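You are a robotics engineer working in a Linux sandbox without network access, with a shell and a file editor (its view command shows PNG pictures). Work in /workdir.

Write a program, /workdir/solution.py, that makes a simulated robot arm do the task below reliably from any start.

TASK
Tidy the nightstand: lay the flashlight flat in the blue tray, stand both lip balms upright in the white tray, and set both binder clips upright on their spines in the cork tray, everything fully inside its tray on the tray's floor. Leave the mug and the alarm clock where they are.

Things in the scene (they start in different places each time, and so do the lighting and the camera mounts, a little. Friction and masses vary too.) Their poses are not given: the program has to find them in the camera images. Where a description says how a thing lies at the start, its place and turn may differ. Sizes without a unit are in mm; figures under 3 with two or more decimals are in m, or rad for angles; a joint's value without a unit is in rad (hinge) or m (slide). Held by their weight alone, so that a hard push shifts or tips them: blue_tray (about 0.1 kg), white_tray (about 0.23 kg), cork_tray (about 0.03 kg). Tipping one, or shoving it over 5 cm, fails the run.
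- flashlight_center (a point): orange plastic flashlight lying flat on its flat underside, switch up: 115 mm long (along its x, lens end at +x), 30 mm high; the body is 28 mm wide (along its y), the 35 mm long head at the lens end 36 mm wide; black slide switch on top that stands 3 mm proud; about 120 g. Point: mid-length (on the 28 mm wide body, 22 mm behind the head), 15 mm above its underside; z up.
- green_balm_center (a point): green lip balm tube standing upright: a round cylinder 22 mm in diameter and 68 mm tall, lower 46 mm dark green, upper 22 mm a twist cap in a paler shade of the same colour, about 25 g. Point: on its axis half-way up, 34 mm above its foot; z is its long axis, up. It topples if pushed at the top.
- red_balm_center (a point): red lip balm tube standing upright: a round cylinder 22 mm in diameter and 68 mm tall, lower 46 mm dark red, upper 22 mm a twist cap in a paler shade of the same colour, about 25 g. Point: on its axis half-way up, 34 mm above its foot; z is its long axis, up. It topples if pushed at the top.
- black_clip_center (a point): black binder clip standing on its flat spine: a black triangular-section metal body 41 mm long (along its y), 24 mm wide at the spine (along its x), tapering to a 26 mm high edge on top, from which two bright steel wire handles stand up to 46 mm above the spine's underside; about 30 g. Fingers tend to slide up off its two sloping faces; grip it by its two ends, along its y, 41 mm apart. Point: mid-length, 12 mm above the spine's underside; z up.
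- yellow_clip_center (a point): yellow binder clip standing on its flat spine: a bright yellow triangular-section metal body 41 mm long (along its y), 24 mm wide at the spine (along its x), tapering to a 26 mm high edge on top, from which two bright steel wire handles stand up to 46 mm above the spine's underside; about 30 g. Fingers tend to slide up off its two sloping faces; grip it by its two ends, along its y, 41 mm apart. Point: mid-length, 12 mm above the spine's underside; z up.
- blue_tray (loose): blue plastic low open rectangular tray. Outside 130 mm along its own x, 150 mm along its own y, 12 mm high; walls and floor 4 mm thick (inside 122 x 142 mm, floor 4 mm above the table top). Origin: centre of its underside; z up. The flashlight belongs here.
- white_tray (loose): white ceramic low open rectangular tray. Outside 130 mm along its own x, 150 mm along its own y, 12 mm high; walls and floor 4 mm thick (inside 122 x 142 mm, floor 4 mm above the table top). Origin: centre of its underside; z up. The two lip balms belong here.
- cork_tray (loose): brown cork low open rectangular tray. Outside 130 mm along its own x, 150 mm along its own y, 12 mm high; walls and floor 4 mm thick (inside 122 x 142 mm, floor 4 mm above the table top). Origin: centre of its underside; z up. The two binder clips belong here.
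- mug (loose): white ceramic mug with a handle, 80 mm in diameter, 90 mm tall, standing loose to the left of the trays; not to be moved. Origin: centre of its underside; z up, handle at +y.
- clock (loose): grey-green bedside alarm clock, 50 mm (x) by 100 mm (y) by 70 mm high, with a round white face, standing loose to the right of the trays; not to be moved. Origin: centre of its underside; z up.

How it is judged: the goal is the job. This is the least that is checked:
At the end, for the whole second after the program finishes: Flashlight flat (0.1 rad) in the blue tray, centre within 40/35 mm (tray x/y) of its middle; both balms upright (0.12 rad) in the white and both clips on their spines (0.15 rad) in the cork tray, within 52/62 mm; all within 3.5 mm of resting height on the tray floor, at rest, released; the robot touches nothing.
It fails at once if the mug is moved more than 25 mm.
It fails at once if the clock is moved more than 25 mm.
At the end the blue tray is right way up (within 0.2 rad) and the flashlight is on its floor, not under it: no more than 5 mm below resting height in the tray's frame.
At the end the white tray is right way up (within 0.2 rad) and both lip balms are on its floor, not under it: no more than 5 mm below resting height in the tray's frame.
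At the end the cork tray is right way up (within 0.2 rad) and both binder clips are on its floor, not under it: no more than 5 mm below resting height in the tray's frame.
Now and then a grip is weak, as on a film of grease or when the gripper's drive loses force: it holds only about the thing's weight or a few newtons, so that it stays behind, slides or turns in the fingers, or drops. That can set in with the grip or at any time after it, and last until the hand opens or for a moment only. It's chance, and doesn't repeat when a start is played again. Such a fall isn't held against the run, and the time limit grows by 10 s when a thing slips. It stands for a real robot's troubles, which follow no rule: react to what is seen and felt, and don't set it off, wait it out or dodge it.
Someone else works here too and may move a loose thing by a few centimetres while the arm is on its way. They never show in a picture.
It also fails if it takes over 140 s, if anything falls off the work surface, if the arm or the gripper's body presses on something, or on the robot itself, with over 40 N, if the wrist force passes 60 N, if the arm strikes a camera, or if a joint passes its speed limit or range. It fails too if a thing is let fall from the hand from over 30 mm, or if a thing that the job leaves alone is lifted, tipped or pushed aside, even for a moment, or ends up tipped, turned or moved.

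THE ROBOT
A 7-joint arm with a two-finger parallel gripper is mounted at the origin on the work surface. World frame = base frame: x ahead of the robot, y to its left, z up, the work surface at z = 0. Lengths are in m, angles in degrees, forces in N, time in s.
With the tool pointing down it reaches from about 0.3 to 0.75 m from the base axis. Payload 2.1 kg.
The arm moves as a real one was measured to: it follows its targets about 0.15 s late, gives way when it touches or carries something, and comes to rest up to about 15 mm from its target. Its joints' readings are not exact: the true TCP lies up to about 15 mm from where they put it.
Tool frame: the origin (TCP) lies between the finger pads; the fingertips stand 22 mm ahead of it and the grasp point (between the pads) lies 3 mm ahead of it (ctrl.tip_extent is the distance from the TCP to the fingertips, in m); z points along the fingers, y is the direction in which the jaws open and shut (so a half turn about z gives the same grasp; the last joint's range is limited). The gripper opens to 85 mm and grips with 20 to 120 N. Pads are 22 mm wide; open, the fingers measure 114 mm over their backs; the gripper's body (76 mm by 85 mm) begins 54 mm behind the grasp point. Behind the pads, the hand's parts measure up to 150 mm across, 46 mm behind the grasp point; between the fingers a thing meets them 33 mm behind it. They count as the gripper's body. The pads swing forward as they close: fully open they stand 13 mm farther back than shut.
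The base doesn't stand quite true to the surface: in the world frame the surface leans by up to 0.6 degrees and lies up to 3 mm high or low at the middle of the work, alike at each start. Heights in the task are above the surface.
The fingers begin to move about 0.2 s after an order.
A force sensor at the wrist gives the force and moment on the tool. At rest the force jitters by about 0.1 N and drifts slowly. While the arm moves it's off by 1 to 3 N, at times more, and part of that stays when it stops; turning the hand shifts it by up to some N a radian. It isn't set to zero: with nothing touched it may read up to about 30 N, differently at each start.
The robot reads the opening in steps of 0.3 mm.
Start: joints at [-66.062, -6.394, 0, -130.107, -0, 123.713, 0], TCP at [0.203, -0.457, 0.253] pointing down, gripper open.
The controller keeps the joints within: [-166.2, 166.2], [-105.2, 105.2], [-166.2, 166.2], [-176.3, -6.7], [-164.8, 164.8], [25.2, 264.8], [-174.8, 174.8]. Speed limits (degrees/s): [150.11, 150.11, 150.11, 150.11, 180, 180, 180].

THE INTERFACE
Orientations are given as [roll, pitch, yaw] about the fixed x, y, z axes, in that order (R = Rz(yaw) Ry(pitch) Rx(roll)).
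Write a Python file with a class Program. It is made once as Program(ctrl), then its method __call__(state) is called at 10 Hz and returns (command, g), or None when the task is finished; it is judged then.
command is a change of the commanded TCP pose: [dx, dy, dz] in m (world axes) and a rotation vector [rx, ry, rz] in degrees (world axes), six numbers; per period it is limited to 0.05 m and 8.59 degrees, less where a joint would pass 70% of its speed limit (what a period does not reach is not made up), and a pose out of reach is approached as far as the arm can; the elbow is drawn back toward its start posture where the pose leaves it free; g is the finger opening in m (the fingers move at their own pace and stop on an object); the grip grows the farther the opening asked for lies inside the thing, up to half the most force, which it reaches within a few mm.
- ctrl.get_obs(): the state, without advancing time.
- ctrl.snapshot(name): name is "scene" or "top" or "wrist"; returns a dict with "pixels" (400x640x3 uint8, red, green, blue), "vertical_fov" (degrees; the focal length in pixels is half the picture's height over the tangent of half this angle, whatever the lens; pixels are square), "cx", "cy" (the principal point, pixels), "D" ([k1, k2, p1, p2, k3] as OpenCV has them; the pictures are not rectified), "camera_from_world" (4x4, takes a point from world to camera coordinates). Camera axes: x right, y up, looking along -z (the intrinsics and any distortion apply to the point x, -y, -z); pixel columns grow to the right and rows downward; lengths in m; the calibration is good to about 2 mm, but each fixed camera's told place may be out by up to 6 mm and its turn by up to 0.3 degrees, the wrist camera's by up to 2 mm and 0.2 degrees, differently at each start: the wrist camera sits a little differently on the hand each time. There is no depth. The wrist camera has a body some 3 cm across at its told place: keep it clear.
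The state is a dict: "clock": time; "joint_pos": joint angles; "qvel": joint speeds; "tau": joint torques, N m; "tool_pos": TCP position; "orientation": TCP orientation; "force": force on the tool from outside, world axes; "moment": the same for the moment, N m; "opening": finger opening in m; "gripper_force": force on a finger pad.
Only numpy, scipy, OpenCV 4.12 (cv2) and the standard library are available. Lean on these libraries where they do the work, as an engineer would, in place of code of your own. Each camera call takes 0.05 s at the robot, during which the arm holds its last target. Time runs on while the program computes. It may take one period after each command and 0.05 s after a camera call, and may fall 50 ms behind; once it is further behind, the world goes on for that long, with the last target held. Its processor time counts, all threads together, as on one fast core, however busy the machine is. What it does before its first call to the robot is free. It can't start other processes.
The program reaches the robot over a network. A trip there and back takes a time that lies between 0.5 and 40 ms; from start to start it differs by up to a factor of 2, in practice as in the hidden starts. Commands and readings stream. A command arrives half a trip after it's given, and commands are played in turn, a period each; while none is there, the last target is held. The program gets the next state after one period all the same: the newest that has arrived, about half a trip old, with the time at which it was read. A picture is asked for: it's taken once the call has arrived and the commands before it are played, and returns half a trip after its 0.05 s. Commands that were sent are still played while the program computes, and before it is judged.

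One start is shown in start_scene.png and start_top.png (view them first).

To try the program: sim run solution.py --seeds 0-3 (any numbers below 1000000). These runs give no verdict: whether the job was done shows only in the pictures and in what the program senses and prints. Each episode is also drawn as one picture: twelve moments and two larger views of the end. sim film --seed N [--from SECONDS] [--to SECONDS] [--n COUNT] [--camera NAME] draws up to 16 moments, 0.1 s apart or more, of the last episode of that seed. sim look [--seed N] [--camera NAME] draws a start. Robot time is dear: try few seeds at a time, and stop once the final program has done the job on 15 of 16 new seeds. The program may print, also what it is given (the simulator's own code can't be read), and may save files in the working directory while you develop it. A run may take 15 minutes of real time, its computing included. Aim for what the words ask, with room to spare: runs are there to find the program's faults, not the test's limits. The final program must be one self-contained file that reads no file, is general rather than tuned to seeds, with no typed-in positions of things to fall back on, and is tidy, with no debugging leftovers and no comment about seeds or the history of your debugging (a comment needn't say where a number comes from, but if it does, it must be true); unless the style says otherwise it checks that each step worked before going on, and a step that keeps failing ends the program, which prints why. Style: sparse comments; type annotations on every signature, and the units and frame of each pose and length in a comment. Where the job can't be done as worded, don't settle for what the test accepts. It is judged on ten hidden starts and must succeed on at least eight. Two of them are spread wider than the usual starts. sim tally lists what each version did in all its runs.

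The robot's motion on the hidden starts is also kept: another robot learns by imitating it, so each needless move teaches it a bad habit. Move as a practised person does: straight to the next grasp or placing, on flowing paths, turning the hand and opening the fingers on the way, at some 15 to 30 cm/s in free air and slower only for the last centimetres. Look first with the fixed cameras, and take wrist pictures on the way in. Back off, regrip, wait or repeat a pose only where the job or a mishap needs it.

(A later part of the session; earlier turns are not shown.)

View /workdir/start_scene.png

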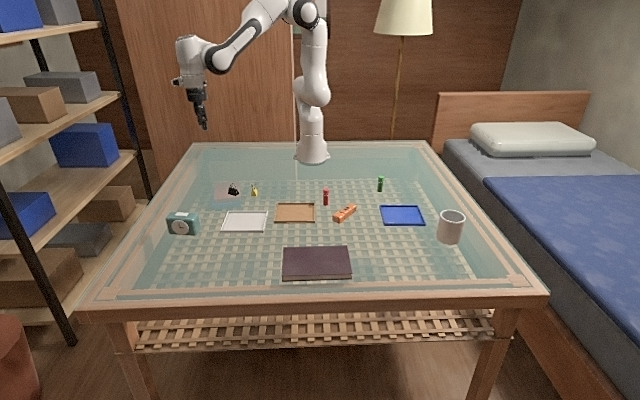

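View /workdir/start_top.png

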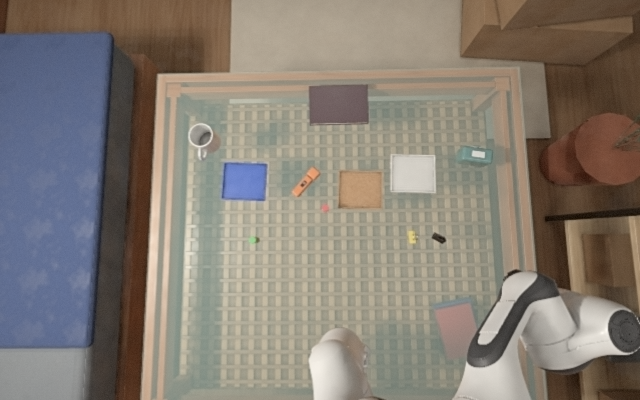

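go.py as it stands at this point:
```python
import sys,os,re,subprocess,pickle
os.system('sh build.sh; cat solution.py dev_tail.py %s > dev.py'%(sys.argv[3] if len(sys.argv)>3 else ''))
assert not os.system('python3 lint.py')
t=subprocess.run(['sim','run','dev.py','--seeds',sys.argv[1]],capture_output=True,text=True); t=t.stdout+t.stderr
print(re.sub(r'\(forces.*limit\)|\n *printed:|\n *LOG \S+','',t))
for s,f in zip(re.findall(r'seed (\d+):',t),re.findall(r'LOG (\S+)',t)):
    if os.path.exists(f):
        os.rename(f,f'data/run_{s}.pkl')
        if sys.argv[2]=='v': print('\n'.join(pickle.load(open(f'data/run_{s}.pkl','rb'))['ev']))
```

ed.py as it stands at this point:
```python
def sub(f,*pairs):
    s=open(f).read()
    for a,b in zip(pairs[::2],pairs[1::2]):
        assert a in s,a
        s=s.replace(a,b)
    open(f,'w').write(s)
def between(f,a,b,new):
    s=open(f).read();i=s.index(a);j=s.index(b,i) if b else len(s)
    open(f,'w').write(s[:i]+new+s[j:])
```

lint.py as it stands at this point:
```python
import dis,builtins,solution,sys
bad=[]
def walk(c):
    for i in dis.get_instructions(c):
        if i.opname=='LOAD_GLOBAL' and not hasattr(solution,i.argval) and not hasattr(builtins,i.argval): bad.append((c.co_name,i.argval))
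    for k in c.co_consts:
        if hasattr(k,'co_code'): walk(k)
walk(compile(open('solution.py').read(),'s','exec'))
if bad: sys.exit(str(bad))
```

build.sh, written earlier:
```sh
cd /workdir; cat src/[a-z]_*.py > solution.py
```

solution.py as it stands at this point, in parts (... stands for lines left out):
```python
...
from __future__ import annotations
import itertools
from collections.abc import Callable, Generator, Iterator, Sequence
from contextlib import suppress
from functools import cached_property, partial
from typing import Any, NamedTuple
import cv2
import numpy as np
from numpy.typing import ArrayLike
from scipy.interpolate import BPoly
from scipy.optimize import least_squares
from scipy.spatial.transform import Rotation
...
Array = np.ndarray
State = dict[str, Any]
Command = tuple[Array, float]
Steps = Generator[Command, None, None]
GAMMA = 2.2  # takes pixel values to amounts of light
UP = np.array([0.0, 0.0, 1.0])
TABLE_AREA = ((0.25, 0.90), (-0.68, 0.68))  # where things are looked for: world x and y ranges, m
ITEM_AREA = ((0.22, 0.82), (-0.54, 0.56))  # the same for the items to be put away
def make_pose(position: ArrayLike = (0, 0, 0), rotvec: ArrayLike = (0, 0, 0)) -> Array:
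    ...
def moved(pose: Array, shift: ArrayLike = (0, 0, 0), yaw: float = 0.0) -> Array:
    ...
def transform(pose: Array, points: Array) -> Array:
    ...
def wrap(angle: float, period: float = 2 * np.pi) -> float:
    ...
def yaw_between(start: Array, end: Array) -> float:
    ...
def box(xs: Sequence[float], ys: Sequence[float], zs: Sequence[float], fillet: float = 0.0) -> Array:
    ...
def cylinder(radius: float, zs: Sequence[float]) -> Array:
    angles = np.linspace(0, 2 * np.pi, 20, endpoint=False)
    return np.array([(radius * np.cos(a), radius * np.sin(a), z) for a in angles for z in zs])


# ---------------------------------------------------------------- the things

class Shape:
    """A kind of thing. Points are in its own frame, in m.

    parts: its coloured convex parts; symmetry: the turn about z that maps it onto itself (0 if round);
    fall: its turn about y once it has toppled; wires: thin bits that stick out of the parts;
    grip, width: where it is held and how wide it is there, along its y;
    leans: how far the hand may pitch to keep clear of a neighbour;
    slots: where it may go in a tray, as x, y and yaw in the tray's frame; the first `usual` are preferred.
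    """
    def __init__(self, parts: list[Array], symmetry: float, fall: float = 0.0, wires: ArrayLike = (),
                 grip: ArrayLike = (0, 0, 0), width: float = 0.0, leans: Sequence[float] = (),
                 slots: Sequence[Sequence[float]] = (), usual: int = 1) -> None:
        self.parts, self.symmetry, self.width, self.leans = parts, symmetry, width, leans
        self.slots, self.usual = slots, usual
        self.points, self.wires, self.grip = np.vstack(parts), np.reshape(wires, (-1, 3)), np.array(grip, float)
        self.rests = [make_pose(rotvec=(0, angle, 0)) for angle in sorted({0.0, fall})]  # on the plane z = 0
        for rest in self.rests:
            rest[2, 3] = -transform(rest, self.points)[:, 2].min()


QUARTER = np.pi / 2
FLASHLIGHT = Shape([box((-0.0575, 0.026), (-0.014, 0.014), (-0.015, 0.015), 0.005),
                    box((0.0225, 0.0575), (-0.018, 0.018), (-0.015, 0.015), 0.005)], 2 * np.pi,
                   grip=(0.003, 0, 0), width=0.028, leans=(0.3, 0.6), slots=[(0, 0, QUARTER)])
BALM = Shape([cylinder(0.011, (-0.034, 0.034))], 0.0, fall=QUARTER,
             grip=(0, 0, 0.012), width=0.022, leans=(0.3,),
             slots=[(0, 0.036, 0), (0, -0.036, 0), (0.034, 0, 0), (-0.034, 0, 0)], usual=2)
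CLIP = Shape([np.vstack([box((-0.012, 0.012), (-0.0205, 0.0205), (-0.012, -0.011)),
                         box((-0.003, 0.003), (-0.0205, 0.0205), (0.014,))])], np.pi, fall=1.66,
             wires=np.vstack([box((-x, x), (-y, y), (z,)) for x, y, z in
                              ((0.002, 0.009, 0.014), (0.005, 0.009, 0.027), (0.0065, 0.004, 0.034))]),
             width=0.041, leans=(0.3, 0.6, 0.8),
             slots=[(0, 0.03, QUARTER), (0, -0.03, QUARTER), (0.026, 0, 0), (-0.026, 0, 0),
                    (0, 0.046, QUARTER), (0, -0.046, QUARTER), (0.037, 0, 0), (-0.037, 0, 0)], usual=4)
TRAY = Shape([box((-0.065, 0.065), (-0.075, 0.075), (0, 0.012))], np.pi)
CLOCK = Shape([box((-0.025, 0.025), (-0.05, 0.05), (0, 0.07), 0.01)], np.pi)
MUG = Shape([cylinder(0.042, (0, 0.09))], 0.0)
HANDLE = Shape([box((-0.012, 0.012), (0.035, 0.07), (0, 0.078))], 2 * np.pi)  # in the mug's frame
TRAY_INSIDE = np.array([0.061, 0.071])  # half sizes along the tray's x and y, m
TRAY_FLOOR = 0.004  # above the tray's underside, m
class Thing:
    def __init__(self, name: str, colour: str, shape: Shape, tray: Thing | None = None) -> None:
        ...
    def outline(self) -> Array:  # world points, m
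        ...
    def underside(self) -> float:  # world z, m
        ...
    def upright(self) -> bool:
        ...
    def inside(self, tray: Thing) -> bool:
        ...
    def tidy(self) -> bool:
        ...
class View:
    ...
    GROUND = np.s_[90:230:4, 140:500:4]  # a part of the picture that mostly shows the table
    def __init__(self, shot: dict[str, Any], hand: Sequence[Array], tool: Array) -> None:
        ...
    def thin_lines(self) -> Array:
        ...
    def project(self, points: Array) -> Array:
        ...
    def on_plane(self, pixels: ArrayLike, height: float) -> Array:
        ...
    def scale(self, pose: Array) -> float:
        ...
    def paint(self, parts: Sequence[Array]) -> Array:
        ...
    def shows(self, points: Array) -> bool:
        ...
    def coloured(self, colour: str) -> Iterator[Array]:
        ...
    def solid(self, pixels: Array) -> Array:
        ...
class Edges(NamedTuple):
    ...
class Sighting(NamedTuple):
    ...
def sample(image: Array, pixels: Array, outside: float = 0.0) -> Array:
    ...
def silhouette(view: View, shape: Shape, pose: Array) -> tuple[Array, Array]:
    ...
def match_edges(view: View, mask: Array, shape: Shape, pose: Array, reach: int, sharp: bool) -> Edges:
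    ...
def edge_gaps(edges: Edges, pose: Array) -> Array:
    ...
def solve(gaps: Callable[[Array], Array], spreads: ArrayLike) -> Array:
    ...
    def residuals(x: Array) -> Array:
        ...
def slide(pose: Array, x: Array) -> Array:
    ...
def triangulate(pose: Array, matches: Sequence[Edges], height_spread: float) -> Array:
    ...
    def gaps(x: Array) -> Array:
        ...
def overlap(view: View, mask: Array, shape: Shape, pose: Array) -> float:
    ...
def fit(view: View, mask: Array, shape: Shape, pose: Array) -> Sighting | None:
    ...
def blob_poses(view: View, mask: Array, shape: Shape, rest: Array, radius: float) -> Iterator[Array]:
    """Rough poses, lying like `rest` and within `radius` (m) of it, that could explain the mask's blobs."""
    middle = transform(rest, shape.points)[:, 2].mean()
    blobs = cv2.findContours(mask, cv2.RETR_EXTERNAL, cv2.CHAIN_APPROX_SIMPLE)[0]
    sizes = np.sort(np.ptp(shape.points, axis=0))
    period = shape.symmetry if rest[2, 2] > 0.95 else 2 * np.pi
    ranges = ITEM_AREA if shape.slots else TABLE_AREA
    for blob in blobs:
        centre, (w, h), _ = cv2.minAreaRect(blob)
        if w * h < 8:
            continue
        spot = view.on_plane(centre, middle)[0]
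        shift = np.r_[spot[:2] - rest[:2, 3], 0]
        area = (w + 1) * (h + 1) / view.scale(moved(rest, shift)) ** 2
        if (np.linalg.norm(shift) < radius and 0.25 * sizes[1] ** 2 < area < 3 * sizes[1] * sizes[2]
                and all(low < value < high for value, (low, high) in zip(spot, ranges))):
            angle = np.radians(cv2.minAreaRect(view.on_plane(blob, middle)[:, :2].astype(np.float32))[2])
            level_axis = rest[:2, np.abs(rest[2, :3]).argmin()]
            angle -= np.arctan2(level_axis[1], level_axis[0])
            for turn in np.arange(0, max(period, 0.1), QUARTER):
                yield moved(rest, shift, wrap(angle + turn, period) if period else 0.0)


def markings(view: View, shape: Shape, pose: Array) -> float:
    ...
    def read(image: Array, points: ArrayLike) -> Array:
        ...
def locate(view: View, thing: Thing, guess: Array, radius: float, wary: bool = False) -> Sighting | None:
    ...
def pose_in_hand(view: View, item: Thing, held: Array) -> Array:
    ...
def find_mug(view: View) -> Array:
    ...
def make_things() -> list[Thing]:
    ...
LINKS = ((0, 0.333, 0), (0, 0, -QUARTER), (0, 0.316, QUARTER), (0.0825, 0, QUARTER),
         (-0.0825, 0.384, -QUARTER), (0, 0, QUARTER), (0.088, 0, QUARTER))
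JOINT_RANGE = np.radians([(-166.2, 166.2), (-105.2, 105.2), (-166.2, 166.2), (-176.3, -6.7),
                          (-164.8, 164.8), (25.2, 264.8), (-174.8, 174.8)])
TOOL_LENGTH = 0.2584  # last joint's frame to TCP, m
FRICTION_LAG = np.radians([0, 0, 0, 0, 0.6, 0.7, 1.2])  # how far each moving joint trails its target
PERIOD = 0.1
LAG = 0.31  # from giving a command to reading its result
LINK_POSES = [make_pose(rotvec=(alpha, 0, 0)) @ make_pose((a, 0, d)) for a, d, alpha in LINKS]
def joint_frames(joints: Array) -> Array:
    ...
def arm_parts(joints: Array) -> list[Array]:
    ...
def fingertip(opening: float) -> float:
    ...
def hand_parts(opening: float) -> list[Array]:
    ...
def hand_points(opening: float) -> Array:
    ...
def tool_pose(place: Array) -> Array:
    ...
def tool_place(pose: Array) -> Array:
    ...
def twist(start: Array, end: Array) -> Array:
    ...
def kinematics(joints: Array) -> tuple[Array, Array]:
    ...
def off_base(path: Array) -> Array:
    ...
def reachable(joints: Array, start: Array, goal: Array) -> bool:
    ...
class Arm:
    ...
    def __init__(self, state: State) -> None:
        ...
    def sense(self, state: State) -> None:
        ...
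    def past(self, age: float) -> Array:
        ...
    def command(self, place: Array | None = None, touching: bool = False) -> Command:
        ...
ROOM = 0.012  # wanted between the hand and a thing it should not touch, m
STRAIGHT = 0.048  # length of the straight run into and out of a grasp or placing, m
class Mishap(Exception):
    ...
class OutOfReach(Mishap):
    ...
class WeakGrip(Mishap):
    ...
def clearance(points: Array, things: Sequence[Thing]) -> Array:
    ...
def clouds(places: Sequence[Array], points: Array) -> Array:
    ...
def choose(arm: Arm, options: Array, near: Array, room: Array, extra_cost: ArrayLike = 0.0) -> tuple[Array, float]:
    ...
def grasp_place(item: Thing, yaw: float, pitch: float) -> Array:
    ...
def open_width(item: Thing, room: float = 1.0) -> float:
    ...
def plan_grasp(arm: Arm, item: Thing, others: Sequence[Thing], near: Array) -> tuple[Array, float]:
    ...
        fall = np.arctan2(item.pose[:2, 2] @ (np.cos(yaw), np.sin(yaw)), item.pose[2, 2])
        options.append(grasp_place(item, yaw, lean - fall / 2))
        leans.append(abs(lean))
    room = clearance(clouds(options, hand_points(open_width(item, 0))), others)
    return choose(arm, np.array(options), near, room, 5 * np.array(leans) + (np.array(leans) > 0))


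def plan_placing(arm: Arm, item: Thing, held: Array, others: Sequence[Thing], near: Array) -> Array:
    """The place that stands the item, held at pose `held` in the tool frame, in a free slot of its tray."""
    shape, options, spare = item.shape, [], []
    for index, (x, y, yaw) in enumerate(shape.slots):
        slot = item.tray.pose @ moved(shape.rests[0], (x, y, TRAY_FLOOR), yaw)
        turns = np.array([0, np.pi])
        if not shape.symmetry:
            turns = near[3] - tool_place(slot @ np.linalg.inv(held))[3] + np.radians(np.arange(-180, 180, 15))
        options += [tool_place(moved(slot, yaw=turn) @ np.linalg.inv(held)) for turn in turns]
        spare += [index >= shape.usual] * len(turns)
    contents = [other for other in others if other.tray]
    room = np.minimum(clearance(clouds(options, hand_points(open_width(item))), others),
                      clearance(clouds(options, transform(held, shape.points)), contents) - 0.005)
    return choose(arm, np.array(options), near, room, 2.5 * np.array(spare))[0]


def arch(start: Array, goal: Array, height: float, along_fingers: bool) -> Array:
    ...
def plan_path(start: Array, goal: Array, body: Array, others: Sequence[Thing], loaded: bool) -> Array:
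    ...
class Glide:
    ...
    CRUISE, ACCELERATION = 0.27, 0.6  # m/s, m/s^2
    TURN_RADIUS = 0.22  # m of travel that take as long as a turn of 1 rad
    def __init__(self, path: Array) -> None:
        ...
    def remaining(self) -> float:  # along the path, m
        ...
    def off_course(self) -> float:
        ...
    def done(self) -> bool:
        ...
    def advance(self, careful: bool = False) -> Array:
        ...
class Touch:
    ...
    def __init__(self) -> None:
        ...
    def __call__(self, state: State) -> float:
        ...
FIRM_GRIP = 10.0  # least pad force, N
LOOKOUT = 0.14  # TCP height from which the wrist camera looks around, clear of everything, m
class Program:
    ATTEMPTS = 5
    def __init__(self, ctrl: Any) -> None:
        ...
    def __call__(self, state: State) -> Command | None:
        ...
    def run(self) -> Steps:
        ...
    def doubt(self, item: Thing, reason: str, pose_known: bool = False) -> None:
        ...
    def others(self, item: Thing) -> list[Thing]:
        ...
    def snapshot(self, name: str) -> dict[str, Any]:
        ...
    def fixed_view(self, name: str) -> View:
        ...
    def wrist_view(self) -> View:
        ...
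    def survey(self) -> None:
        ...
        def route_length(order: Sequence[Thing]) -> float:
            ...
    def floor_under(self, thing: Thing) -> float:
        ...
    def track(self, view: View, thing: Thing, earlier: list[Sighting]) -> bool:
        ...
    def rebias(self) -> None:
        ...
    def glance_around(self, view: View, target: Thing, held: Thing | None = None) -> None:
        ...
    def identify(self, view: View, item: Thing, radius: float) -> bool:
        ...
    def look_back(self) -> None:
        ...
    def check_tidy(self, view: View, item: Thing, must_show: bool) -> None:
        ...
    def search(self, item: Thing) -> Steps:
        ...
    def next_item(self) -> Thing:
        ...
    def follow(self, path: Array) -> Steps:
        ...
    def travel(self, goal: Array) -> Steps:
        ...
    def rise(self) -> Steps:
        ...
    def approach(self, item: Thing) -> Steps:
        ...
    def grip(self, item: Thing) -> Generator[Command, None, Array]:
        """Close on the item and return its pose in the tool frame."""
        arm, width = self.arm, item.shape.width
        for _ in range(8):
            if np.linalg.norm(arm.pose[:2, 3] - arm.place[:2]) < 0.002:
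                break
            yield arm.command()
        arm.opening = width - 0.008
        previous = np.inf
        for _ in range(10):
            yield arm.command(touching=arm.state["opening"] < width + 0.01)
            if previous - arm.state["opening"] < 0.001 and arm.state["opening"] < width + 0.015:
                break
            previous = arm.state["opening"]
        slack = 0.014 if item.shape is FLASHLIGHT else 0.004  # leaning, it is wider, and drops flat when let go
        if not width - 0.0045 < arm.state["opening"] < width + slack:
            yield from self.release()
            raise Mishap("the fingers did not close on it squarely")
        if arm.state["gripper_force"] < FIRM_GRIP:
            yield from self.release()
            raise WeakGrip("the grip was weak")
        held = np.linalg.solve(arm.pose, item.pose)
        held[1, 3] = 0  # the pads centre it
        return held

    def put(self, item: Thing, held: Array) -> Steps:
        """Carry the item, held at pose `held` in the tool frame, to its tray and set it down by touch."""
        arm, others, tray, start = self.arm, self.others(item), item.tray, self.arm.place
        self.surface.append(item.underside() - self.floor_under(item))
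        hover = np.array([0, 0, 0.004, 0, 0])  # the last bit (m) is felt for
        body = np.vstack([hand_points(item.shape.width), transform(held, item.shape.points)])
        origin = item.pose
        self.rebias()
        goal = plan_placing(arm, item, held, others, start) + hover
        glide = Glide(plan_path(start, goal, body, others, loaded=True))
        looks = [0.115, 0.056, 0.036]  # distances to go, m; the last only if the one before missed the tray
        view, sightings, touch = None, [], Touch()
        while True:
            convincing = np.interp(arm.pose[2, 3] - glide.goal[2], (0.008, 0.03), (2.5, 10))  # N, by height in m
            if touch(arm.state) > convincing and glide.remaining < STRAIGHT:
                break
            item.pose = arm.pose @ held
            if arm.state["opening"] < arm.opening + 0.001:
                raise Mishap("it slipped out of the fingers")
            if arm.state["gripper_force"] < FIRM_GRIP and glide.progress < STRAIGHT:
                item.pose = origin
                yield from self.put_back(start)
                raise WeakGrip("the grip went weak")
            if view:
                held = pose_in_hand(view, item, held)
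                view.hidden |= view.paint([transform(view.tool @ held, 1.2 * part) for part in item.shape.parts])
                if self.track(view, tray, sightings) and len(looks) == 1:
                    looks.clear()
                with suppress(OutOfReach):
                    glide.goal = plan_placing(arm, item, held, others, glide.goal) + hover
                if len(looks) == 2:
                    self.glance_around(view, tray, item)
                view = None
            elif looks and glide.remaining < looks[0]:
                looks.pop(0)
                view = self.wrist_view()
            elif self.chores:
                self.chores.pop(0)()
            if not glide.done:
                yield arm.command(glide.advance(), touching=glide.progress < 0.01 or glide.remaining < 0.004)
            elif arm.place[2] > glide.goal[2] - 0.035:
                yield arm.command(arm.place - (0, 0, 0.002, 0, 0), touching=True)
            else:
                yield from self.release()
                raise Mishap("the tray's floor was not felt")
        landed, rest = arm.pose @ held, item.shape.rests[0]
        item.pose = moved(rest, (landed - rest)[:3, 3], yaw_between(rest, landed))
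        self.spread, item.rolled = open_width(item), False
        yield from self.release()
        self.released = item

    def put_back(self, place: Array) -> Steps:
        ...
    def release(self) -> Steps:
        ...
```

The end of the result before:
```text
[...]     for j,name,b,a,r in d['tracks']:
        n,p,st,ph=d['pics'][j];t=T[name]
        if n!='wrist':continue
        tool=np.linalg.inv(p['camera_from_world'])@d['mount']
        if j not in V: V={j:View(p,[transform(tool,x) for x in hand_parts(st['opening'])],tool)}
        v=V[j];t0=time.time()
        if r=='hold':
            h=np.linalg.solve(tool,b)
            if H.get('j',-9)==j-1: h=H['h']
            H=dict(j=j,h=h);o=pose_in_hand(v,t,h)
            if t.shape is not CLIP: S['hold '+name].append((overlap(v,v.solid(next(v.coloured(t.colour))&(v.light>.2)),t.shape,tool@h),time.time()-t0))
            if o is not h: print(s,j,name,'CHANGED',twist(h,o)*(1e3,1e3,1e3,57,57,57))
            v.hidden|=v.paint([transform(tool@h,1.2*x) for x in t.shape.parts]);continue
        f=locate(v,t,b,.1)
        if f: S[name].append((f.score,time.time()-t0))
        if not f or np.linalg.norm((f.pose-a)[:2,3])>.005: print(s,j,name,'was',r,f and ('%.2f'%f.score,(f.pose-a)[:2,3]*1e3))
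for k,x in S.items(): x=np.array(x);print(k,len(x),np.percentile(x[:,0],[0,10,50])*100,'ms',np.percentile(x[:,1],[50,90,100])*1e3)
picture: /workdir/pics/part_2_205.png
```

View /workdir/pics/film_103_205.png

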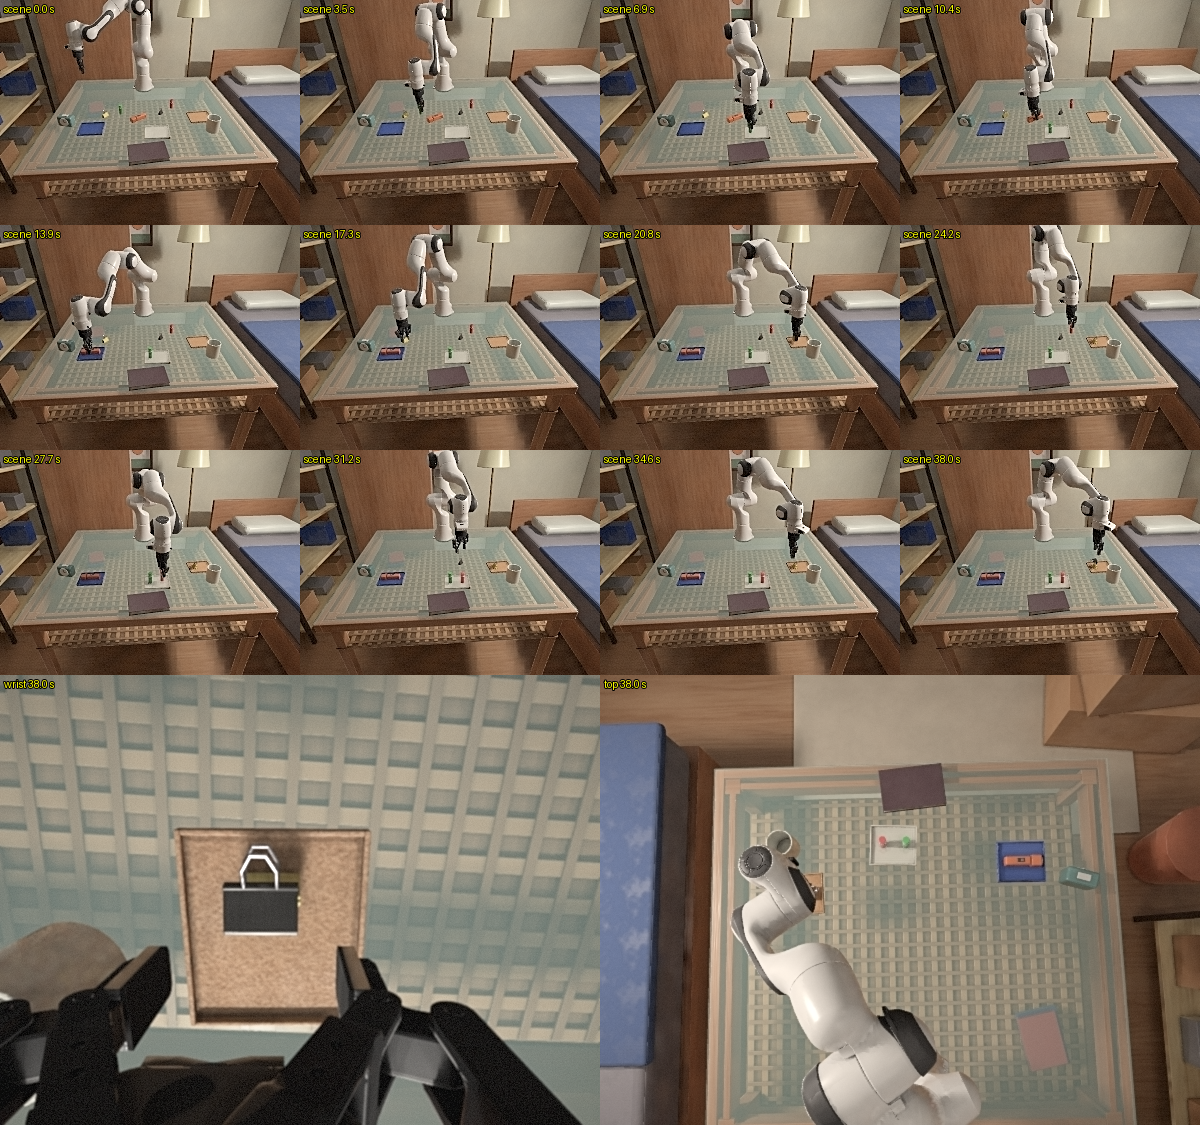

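```bash
cd /workdir; python3 go.py 205 v | tail -60; cat dev_tail.py; ls *.py; cat t_top.py
```

```text
3.0   track 4 green balm 0.91 n3 [0.1 0.9 0.9] dyaw -11.7 under 3.5 tcpz 84
4.0   held [-1.6  0.  15.3] open 20.3 F 59 yaw,pitch [-66.1   0. ] room [57.5]
4.0 put green balm
5.5   hold 5 
5.5   track 5 white tray 0.99 n1 [ 3.5 -5.1  0. ] dyaw 1.1 under 3.5 tcpz 137
6.0   hold 6 
6.0   track 6 white tray 0.97 n2 [-0.2  0.5 -0.5] dyaw -0.2 under 3.0 tcpz 121
7.6   placed [  0.9 -38.8  39.2] under 8.2 yaw,pitch [-66.1   0.3] room [22.3]
7.6 pick flashlight
8.3   track 7 green balm 0.83 n1 [-0.2 -3.2 -0.1] dyaw -73.0 under 8.1 tcpz 96
8.9   track 8 flashlight 0.96 n1 [ -2.3 -27.2   0. ] dyaw 0.6 under 3.5 tcpz 146
9.4   track 9 flashlight 0.97 n2 [0.9 5.4 1.2] dyaw 0.6 under 4.7 tcpz 106
9.8   track 10 flashlight 0.98 n3 [-0.6  2.1  0.3] dyaw 0.2 under 5.0 tcpz 73
10.9   held [-3.8  0.  14.7] open 26.8 F 59 yaw,pitch [-58.3   0. ] room [47.8]
10.9 put flashlight
12.5   hold 11 
12.5   track 11 blue tray 0.96 n1 [ 1.5 -0.3  0. ] dyaw 1.2 under 4.3 tcpz 118
12.8   hold 12 
12.8   track 12 blue tray 0.97 n2 [-3.9  1.3  3. ] dyaw -0.8 under 7.2 tcpz 108
12.9   track 11 yellow clip 0.96 n1 [-5.6 -3.8  0. ] dyaw 1.9 under 4.3 tcpz 118
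14.3   placed [ 0.6  2.2 25.2] under 14.4 yaw,pitch [-89.5  -0. ] room [21.9]
14.3 pick yellow clip
15.0   track 13 flashlight 0.95 n1 [-1.  -2.8 -1. ] dyaw -0.8 under 13.4 tcpz 83
15.5   track 14 yellow clip 0.86 n1 [-1.2  2.  -0.2] dyaw -0.2 under 4.1 tcpz 133
15.8   track 15 yellow clip 0.90 n2 [4.2 2.5 0.6] dyaw -0.6 under 4.6 tcpz 116
16.3   track 16 yellow clip 0.90 n3 [2.6 3.1 0.1] dyaw 0.1 under 4.7 tcpz 69
17.3   held [ 0.2  0.  17. ] open 39.3 F 60 yaw,pitch [-125.7    0. ] room [33.2]
17.3 put yellow clip
20.0   hold 17 
20.0   track 17 cork tray 0.98 n1 [6.1 8.  0. ] dyaw 0.5 under 4.7 tcpz 121
20.5   hold 18 
20.5   track 18 cork tray 0.98 n2 [ 2.3 -0.5 -4.4] dyaw -0.0 under 0.3 tcpz 104
22.1   placed [  1.1 -32.8  15.2] under 3.5 yaw,pitch [-86.9  -0.1] room [15.4]
22.1 pick red balm
22.8   track 19 yellow clip 0.89 n1 [-0.3 -1.7  0.7] dyaw -1.1 under 4.1 tcpz 69
23.4   track 20 red balm False [0. 0. 0.] dyaw 0.0 under 4.7 tcpz 145
23.8   track 21 red balm 0.86 n1 [7.  3.6 0. ] dyaw -51.9 under 4.7 tcpz 131
24.4   track 22 red balm 0.86 n2 [-1.9  3.8 -0.6] dyaw 4.1 under 4.1 tcpz 92
25.4   held [ 0.   0.  15.7] open 20.3 F 59 yaw,pitch [-71.9   0. ] room [53.5]
25.4 put red balm
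27.0   hold 23 
27.0   track 23 white tray 0.98 n1 [ 4.8 -0.5 -0.4] dyaw -0.4 under 4.0 tcpz 137
27.4   hold 24 
27.4   track 24 white tray 0.98 n2 [-2.8 -1.5  0.7] dyaw 0.1 under 4.6 tcpz 129
28.9   placed [ 0.3 37.1 41.5] under 12.2 yaw,pitch [-71.9  -0. ] room [25.1]
28.9 pick black clip
29.6   track 25 red balm 0.84 n1 [-0.7 -1.1 -0.3] dyaw -22.2 under 11.9 tcpz 99
31.3   track 26 black clip 0.73 n1 [ 2.5 -3.8  0. ] dyaw -0.4 under 4.4 tcpz 144
31.6   track 27 black clip 0.79 n2 [-0.3  2.7 -0.2] dyaw 0.9 under 4.2 tcpz 121
32.1   track 28 black clip 0.89 n3 [-0.4  3.4  0.1] dyaw 0.1 under 4.3 tcpz 72
33.1   held [-1.3  0.  16.9] open 39.0 F 60 yaw,pitch [58.  0.] room [91.4]
33.1 put black clip
34.5   hold 29 
34.5   track 29 cork tray False [0. 0. 0.] dyaw 0.0 under 4.5 tcpz 119
34.8   hold 30 
34.8   track 30 cork tray 0.90 n1 [ 1.2 -3.7 -4.1] dyaw 0.3 under 0.4 tcpz 104
35.3   placed [ -6.6 -26.4  63.5] under 51.9 yaw,pitch [93.8  0. ] room [14.3]
36.3   track 31 black clip 0.88 n1 [ 9.3 -5.4 -0.3] dyaw 0.1 under 51.6 tcpz 133
36.3   track 31 yellow clip False [0. 0. 0.] dyaw 0.0 under 4.4 tcpz 133
36.3   identify 31 yellow clip False up True [0. 0. 0.] mark 0.00

import pickle as _pk, builtins as _b
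_Base=Program
np.set_printoptions(precision=1,suppress=True,linewidth=200)
class Program(_Base):
    def __init__(s,ctrl):
        _S[:]=[s];s.log=[];s.pics=[];s.ev=[];s.tracks=[]; super().__init__(ctrl); s.id=int(abs(s.arm.state['force'][0])*1e6); s.phase=''
        print('LOG /workdir/data/tmp_%d.pkl'%s.id)
    def say(s,*a): s.ev.append('%.1f '%s.arm.clock+' '.join(map(str,a)))
    def dump(s): _pk.dump(dict(log=s.log,pics=[p if i<60 or i>len(s.pics)-4 else None for i,p in enumerate(s.pics)],ev=s.ev,tracks=s.tracks,mount=s.camera_from_tool,final={t.name:t.pose for t in s.things}),open('/workdir/data/tmp_%d.pkl'%s.id,'wb'))
    def __call__(s,st):
        try: c=super().__call__(st)
        except BaseException: s.dump(); raise
        s.log.append((st,s.arm.place.copy(),s.arm.trim.copy(),s.arm.opening,s.phase,c))
        if c is None:
            s.snapshot('top');s.snapshot('scene')
        if c is None or (st['clock']>60 and len(s.log)%100==0): s.dump()
        return c
    def snapshot(s,n):
        p=super().snapshot(n); s.pics.append((n,p,s.arm.state,s.phase)); return p
    def wrist_view(s):
        v=super().wrist_view(); v.idx=len(s.pics)-1; return v
    def track(s,v,t,e,*a):
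        b=t.pose; r=super().track(v,t,e,*a)
        s.say('  track',v.idx,t.name,r and '%.2f n%d'%(e[-1].score,len(e)),(t.pose-b)[:3,3]*1e3,'dyaw %.1f under %.1f tcpz %.0f'%(np.degrees(yaw_between(b,t.pose)),t.underside()*1e3,v.tool[2,3]*1e3))
        s.tracks.append((v.idx,t.name,b,t.pose,r)); return r
    def approach(s,i):
        s.phase='pick '+i.name; s.say(s.phase); yield from super().approach(i)
    def grip(s,i):
        h=yield from super().grip(i)
        s.say('  held',h[:3,3]*1e3,'open %.1f F %.0f'%(s.arm.state['opening']*1e3,s.arm.state['gripper_force']),'yaw,pitch',np.degrees(s.arm.place[3:]),'room',clearance(clouds([s.arm.place],hand_points(open_width(i))),s.others(i))*1e3); return h
    def put(s,i,h):
        s.phase='put '+i.name; s.say(s.phase); yield from super().put(i,h)
        s.say('  placed',np.linalg.solve(i.tray.pose,i.pose)[:3,3]*1e3,'under %.1f'%(i.underside()*1e3),'yaw,pitch',np.degrees(s.arm.place[3:]),'room',clearance(clouds([s.arm.place],hand_points(open_width(i))),s.others(i))*1e3)
    def fixed_view(s,n):
        v=super().fixed_view(n); v.idx=len(s.pics)-1; return v
    def identify(s,v,t,rad):
        b=t.pose; r=super().identify(v,t,rad); s.say('  identify',v.idx,t.name,r,'up',t.upright(),(t.pose-b)[:3,3]*1e3,'mark %.2f'%markings(v,t.shape,t.pose)); s.tracks.append((v.idx,t.name,b,t.pose,r)); return r
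_pih=pose_in_hand
def pose_in_hand(v,t,h):
    s=_S[0];r=_pih(v,t,h); s.say('  hold',v.idx,'' if r is h else 'CHANGED %s'%(twist(h,r)*(1e3,1e3,1e3,57,57,57))); s.tracks.append((v.idx,t.name,v.tool@h,v.tool@r,'hold')); return r
_S=[]
dev.py
dev_tail.py
drop.py
ed.py
ends.py
fin.py
go.py
lint.py
probe0.py
probe1.py
px.py
show.py
solution.py
summ.py
t_clk.py
t_dyn.py
t_fin.py
t_h.py
t_replay.py
t_sur.py
t_top.py
t_w.py
t_wr.py
topple.py
tr.py
import sys,pickle,time; sys.path.insert(0,'src')
from solution import *
def draw(im,v,shape,pose,k=1,col=(0,0,255)):
    for p in shape.parts:
        h=cv2.convexHull(np.round(16*((v.project(transform(pose,p))+.5)*k-.5)).astype(np.int32)); cv2.polylines(im,[h],True,col,1,cv2.LINE_AA,4)
if __name__=='__main__':
  ims=[]
  for s in range(16):
    d=pickle.load(open(f'data/start_{s}.pkl','rb')); t0=time.time(); A=arm_parts(np.radians(d["state"]["joint_pos"])); v=View(d["top"],A,np.eye(4)); v2=View(d["scene"],A,np.eye(4));out=[]
    im=cv2.resize(d['top']['pixels'][...,::-1],None,fx=1.4,fy=1.4)
    for t in make_things():
        if t.shape is MUG: draw(im,v,MUG,find_mug(v),1.4); continue
        f=locate(v,t,moved(t.shape.rests[0],(.5,0,0)),9)
        if f:
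            draw(im,v,t.shape,f.pose,1.4); g=locate(v2,t,f.pose,.05)
            if t.colour=='black': out.append(str(f.pose[:2,3].round(2)))
            out.append('%s %.2f/%s'%(t.colour[:3],f.score,'%.2f %2.0f'%(g.score,1e3*np.linalg.norm((g.pose-f.pose)[:2,3])) if g else '-------'))
        else: out.append(t.colour+' NONE')
    print(s,*out,'%.2f'%(time.time()-t0)); ims.append(im[130:370,210:730])
  cv2.imwrite('m.png',np.vstack([np.hstack(ims[i:i+4]) for i in range(0,16,4)]))
```

```bash
cd /workdir; cat > t_205.py <<'E'
from t_top import *
import solution
np.set_printoptions(precision=3,suppress=True,linewidth=200)
d=pickle.load(open('data/run_205.pkl','rb'));T={t.name:t for t in make_things()}
for n,p in d['final'].items(): T[n].pose=p; print(n,p[:3,3],np.degrees(yaw_between(np.eye(4),p)))
st,place=[(l[0],l[1]) for l in d['log'] if l[4]=='put black clip'][0]
arm=Arm(st);arm.place=place;it=T['black clip']
pose=[a for j,n,b,a,r in d['tracks'] if n=='black clip' and j==28][0];held=np.linalg.solve(arm.pose,pose)
oth=[t for t in T.values() if t is not it];ch=solution.choose
def c(arm,o,near,room,e):
    for x,r,k in zip(o,room,e): print(x,'%.1f'%(r*1e3),'%.1f'%k,reachable(arm.joints,arm.place,x),[(t.name,round(float(clearance(clouds([x],hand_points(open_width(it))),[t])[0]*1e3))) for t in oth if t.name[:3] in('mug','cor','yel')])
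    return ch(arm,o,near,room,e)
solution.choose=c;print(plan_placing(arm,it,held,oth,place))
p=d['pics'][1][1];v=View(p,[],np.eye(4));im=cv2.resize(p['pixels'][...,::-1],None,fx=3,fy=3)
for t in T.values(): draw(im,v,t.shape,t.pose,3)
cv2.imwrite('m.png',im[250:800,400:1600])
E
python3 t_205.py
```

View /workdir/m.png

```text
blue tray [ 0.615 -0.356  0.005] 0.5939405677743325
white tray [0.687 0.05  0.005] -1.985376852007634
cork tray [0.54  0.354 0.   ] 3.734625885550875
clock [ 0.562 -0.524  0.005] -19.737816990753814
mug [0.679 0.395 0.005] 85.0
mug's handle [0.679 0.395 0.005] 85.0
flashlight [ 0.615 -0.357  0.024] -90.31375033934144
green balm [0.686 0.008 0.043] -67.65252161961004
red balm [0.688 0.086 0.043] -89.72418522217524
black clip [0.544 0.321 0.064] 93.48625968384012
yellow clip [0.543 0.319 0.016] 92.28067595802449
[0.54  0.385 0.033 1.639 0.001] -6.8 0.0 True [('cork tray', 14), ('mug', 21), ("mug's handle", -7), ('yellow clip', 33)]
[ 0.536  0.382  0.033 -1.503  0.001] -3.7 0.0 True [('cork tray', 14), ('mug', 24), ("mug's handle", -4), ('yellow clip', 31)]
[0.544 0.325 0.033 1.639 0.001] -5.9 0.0 True [('cork tray', 14), ('mug', 35), ("mug's handle", 28), ('yellow clip', 12)]
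[ 0.54   0.322  0.033 -1.503  0.001] -5.9 0.0 True [('cork tray', 14), ('mug', 40), ("mug's handle", 32), ('yellow clip', 10)]
[0.567 0.354 0.033 0.068 0.001] -5.8 0.0 True [('cork tray', 21), ('mug', 29), ("mug's handle", -1), ('yellow clip', -6)]
[0.564 0.357 0.033 3.21  0.001] -8.4 0.0 True [('cork tray', 21), ('mug', 31), ("mug's handle", 2), ('yellow clip', -8)]
[0.515 0.35  0.033 0.068 0.001] -7.2 0.0 True [('cork tray', 21), ('mug', 81), ("mug's handle", 51), ('yellow clip', -7)]
[0.513 0.354 0.033 3.21  0.001] -4.6 0.0 True [('cork tray', 21), ('mug', 39), ("mug's handle", 45), ('yellow clip', -5)]
[0.539 0.401 0.033 1.639 0.001] -8.6 2.5 True [('cork tray', 13), ('mug', 21), ("mug's handle", -9), ('yellow clip', 34)]
[ 0.535  0.398  0.033 -1.503  0.001] -5.3 2.5 True [('cork tray', 14), ('mug', 24), ("mug's handle", -5), ('yellow clip', 34)]
[0.545 0.309 0.033 1.639 0.001] -5.8 2.5 True [('cork tray', 14), ('mug', 45), ("mug's handle", 40), ('yellow clip', 12)]
[ 0.541  0.306  0.033 -1.503  0.001] -5.6 2.5 True [('cork tray', 13), ('mug', 50), ("mug's handle", 44), ('yellow clip', 10)]
[0.578 0.354 0.033 0.068 0.001] -4.2 2.5 True [('cork tray', 12), ('mug', 18), ("mug's handle", -4), ('yellow clip', 5)]
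[0.575 0.358 0.033 3.21  0.001] -4.2 2.5 True [('cork tray', 14), ('mug', 20), ("mug's handle", -4), ('yellow clip', 3)]
[0.504 0.349 0.033 0.068 0.001] 0.7 2.5 True [('cork tray', 14), ('mug', 92), ("mug's handle", 62), ('yellow clip', 4)]
[0.502 0.353 0.033 3.21  0.001] 0.6 2.5 True [('cork tray', 12), ('mug', 50), ("mug's handle", 45), ('yellow clip', 6)]
[0.504 0.349 0.033 0.068 0.001]
```

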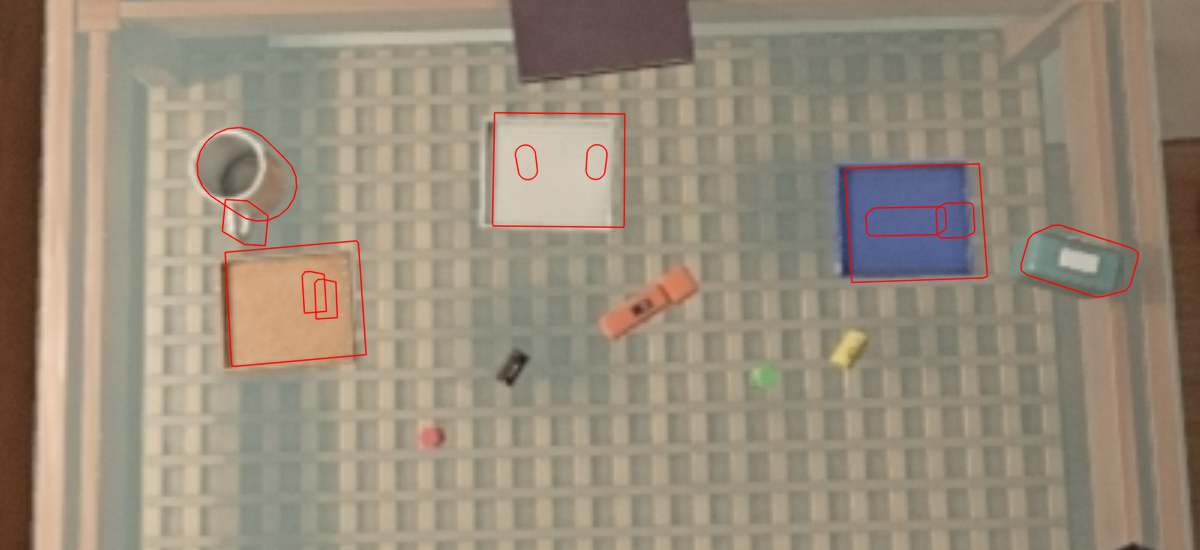

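```bash
cd /workdir; cp solution.py old_5b42.py; python3 - <<'E'
from ed import *
sub('src/a_vision.py',
"""    slots: where it may go in a tray, as x, y and yaw in the tray's frame; the first `usual` are preferred.
""","""    layouts: ways to arrange its kind in a tray, each a list of slots (x, y and yaw in the tray's frame);
    the first `usual` layouts are preferred.
""",
"slots: Sequence[Sequence[float]] = (), usual","layouts: ArrayLike = (), usual",
"self.slots, self.usual = slots, usual","self.layouts, self.usual = layouts, usual",
"leans=(0.3, 0.6), slots=[(0, 0, QUARTER)])","""leans=(0.3, 0.6),
                   layouts=[[(0, 0, QUARTER)], [(0.014, 0, QUARTER)], [(-0.014, 0, QUARTER)],
                            [(0, 0, QUARTER + 0.6)], [(0, 0, QUARTER - 0.6)]])""",
"slots=[(0, 0.036, 0), (0, -0.036, 0), (0.034, 0, 0), (-0.034, 0, 0)], usual=2)","""layouts=[[(0, 0.036, 0), (0, -0.036, 0)], *([(0.034, y, 0), (-0.034, y, 0)] for y in (0.03, -0.03))])""",
"""slots=[(0, 0.03, QUARTER), (0, -0.03, QUARTER), (0.026, 0, 0), (-0.026, 0, 0),
                    (0, 0.046, QUARTER), (0, -0.046, QUARTER), (0.037, 0, 0), (-0.037, 0, 0)], usual=4)""",
"""layouts=[[(0, 0.03, QUARTER), (0, -0.03, QUARTER)],
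                      *([(x, y, 0), (-x, y, 0)] for x, y in ((0.026, 0), (0.037, 0), (0.026, 0.014), (0.026, -0.014))),
                      *([(0, a, QUARTER), (0, b, QUARTER)] for a, b in ((0.046, -0.046), (0.046, 0), (0, -0.046)))],
             usual=2)""",
"ITEM_AREA if shape.slots else","ITEM_AREA if shape.layouts else")
between('src/c_plan.py','def plan_placing','def arch','''def plan_placing(arm: Arm, item: Thing, held: Array, others: Sequence[Thing], near: Array,
                 blocked: Array | None = None) -> Array:
    """The place that stands the item, held at pose `held` in the tool frame, in a free slot of its tray.

    It leaves a roomy slot for the item's twin, and keeps away from the place `blocked`.
    """
    shape, options = item.shape, []
    for x, y, yaw in itertools.chain(*shape.layouts):
        slot = item.tray.pose @ moved(shape.rests[0], (x, y, TRAY_FLOOR), yaw)
        turns = np.array([0, np.pi])
        if not shape.symmetry:
            turns = near[3] - tool_place(slot @ np.linalg.inv(held))[3] + np.radians(np.arange(-180, 180, 20))
        options += [tool_place(moved(slot, yaw=turn) @ np.linalg.inv(held)) for turn in turns]
    options, items = np.array(options), [other for other in others if other.tray]
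    body = transform(held, np.vstack([shape.points * (x, y, 1) for x, y in ((1, 1), (1, 0), (0, 0))]))
    gap = clearance(clouds(options, np.unique(body, axis=0)), items)
    room = np.minimum(clearance(clouds(options, hand_points(open_width(item))), others), gap - 0.005)
    layout_cost = 2.5 * (np.arange(len(shape.layouts)) >= shape.usual)
    if any(other.tray is item.tray and not other.tidy() for other in items):
        layout_cost += 400 * (ROOM - room.reshape(*np.shape(shape.layouts)[:2], -1).max(2).min(1)).clip(0)
    cost = np.repeat(layout_cost, len(options) // len(layout_cost)) + 50 * (gap < 0.003)
    if blocked is not None:
        cost += 10 * np.exp(-(np.linalg.norm(options[:, :2] - blocked[:2], axis=1) / 0.025) ** 2)
    return choose(arm, options, near, room, cost)[0]


''')
sub('src/d_task.py',
"""        held[1, 3] = 0  # the pads centre it
""","""        held[1, 3] = 0  # the pads centre it
        self.surface.append(item.underside() - self.floor_under(item))
""",
'''    def put(self, item: Thing, held: Array) -> Steps:
        """Carry the item, held at pose `held` in the tool frame, to its tray and set it down by touch."""
        arm, others, tray, start = self.arm, self.others(item), item.tray, self.arm.place
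        self.surface.append(item.underside() - self.floor_under(item))
''','''    def put(self, item: Thing, held: Array, blocked: Array | None = None) -> Steps:
        """Carry the item, held at pose `held` in the tool frame, to its tray and set it down by touch.

        After a touch well above the floor it tries one other slot; a second one means the item hangs low.
        """
        arm, others, tray, start = self.arm, self.others(item), item.tray, self.arm.place
''',
"others, start) + hover","others, start, blocked) + hover",
"others, glide.goal) + hover","others, glide.goal, blocked) + hover",
"""        landed, rest = arm.pose @ held, item.shape.rests[0]
        item.pose = moved(rest, (landed - rest)[:3, 3], yaw_between(rest, landed))
""","""        early = max(0.0, arm.pose[2, 3] - glide.goal[2])  # m
        if early > 0.016 and blocked is None:
            print(f"{item.name}: it met something above the tray's floor; trying another slot.")
            yield arm.command(np.r_[arm.place[:2], arm.pose[2, 3] + 0.006, arm.place[3:]], touching=True)
            yield from self.put(item, held, glide.goal)
            return
        landed, rest = arm.pose @ held, item.shape.rests[0]
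        item.pose = moved(rest, (landed - rest)[:3, 3] - early * UP, yaw_between(rest, landed))
""")
E
sh build.sh; python3 lint.py; awk 'length>120{print FNR}' solution.py; grep -n slots solution.py
cat > t_mc.py <<'E'
import pickle,time,sys,numpy as np,importlib
np.set_printoptions(precision=1,suppress=True,linewidth=200)
st=pickle.load(open('data/start_0.pkl','rb'))['state']
for mod in('old_5b42','solution'):
  S=importlib.import_module(mod);rng=np.random.default_rng(0);R={};TT=[]
  for k in range(300):
    T=S.make_things();arm=S.Arm(st);tray=T[k%3];its=[t for t in T if t.tray is tray]
    obs=[T[3]] if k%2 else T[4:6];sg=-1 if k%2 else 1
    tray.pose=S.make_pose((rng.uniform(.5,.68),sg*.35,0),rng.uniform(-.15,.15)*S.UP)
    ring=np.vstack([S.box(np.linspace(-.065,.065,14),(-.075,.075),(0,)),S.box((-.065,.065),np.linspace(-.075,.075,14),(0,))])
    while True:
        p=S.make_pose((rng.uniform(.55,.73),sg*rng.uniform(.38,.55),0),(rng.uniform(-.4,.4) if k%2 else rng.uniform(.6,2))*S.UP)
        for o in obs:o.pose=p
        g=S.clearance(S.transform(tray.pose,ring)[None],obs)[0]+.006
        if .004<g<.025 and np.linalg.norm((p-tray.pose)[:2,3])>.08:break
    for j,i in enumerate(its): i.pose=S.moved(i.shape.rests[0],(.42,-.1+.2*j,0),rng.uniform(-3,3))
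    for j,i in enumerate(its):
        oth=[tray,*obs,*[x for x in its if x is not i]]
        g,_=S.plan_grasp(arm,i,oth,arm.place);h=np.linalg.solve(S.tool_pose(g),i.pose)
        t0=time.time()
        try:q=S.plan_placing(arm,i,h,oth,g)
        except S.Mishap: print('oor',tray.pose[:2,3]);continue
        TT.append(time.time()-t0);i.pose=S.tool_pose(q)@h;assert i.tidy()
        c=S.clouds([q],S.hand_points(S.open_width(i)))
        R.setdefault(i.name,[]).append((S.clearance(c,obs)[0]+.006,S.clearance(c,[tray])[0],min(S.clearance(c,oth[1+len(obs):])[0],S.clearance(i.outline()[None],oth[1+len(obs):])[0])))
  print(mod,'ms',np.percentile(TT,[50,90])*1e3)
  for n,r in R.items():print(' ',n,*(np.percentile(r,[0,5,50],axis=0).T*1e3))
E
python3 t_mc.py
```

```text
89:    layouts: ways to arrange its kind in a tray, each a list of slots (x, y and yaw in the tray's frame);
old_5b42 ms [ 9.  19.9]
  flashlight [ 5.5 16.3 44.3] [19.5 19.5 19.5] [1000. 1000. 1000.]
  green balm [34.  43.1 64.8] [21.3 21.3 21.3] [ 160.   166.5 1000. ]
  red balm [14.  17.3 26. ] [21.3 21.3 21.3] [10.7 22.4 32. ]
  black clip [14.8 23.5 55.2] [15.5 15.5 23. ] [ 156.8  167.9 1000. ]
  yellow clip [ 4.5 12.1 24.2] [13.  15.5 23. ] [11.9 20.  20. ]
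solution ms [11.3 21.8]
  flashlight [14.7 19.  44.3] [18.3 19.5 19.5] [1000. 1000. 1000.]
  green balm [34.  43.1 64.8] [21.3 21.3 21.3] [ 160.   166.5 1000. ]
  red balm [12.5 14.  25.8] [21.3 21.3 21.3] [20.1 22.4 32. ]
  black clip [20.4 23.9 63.5] [11.5 15.5 23. ] [ 142.   165.9 1000. ]
  yellow clip [12.2 12.6 24.3] [14.  15.5 23. ] [11.9 20.  20. ]
```

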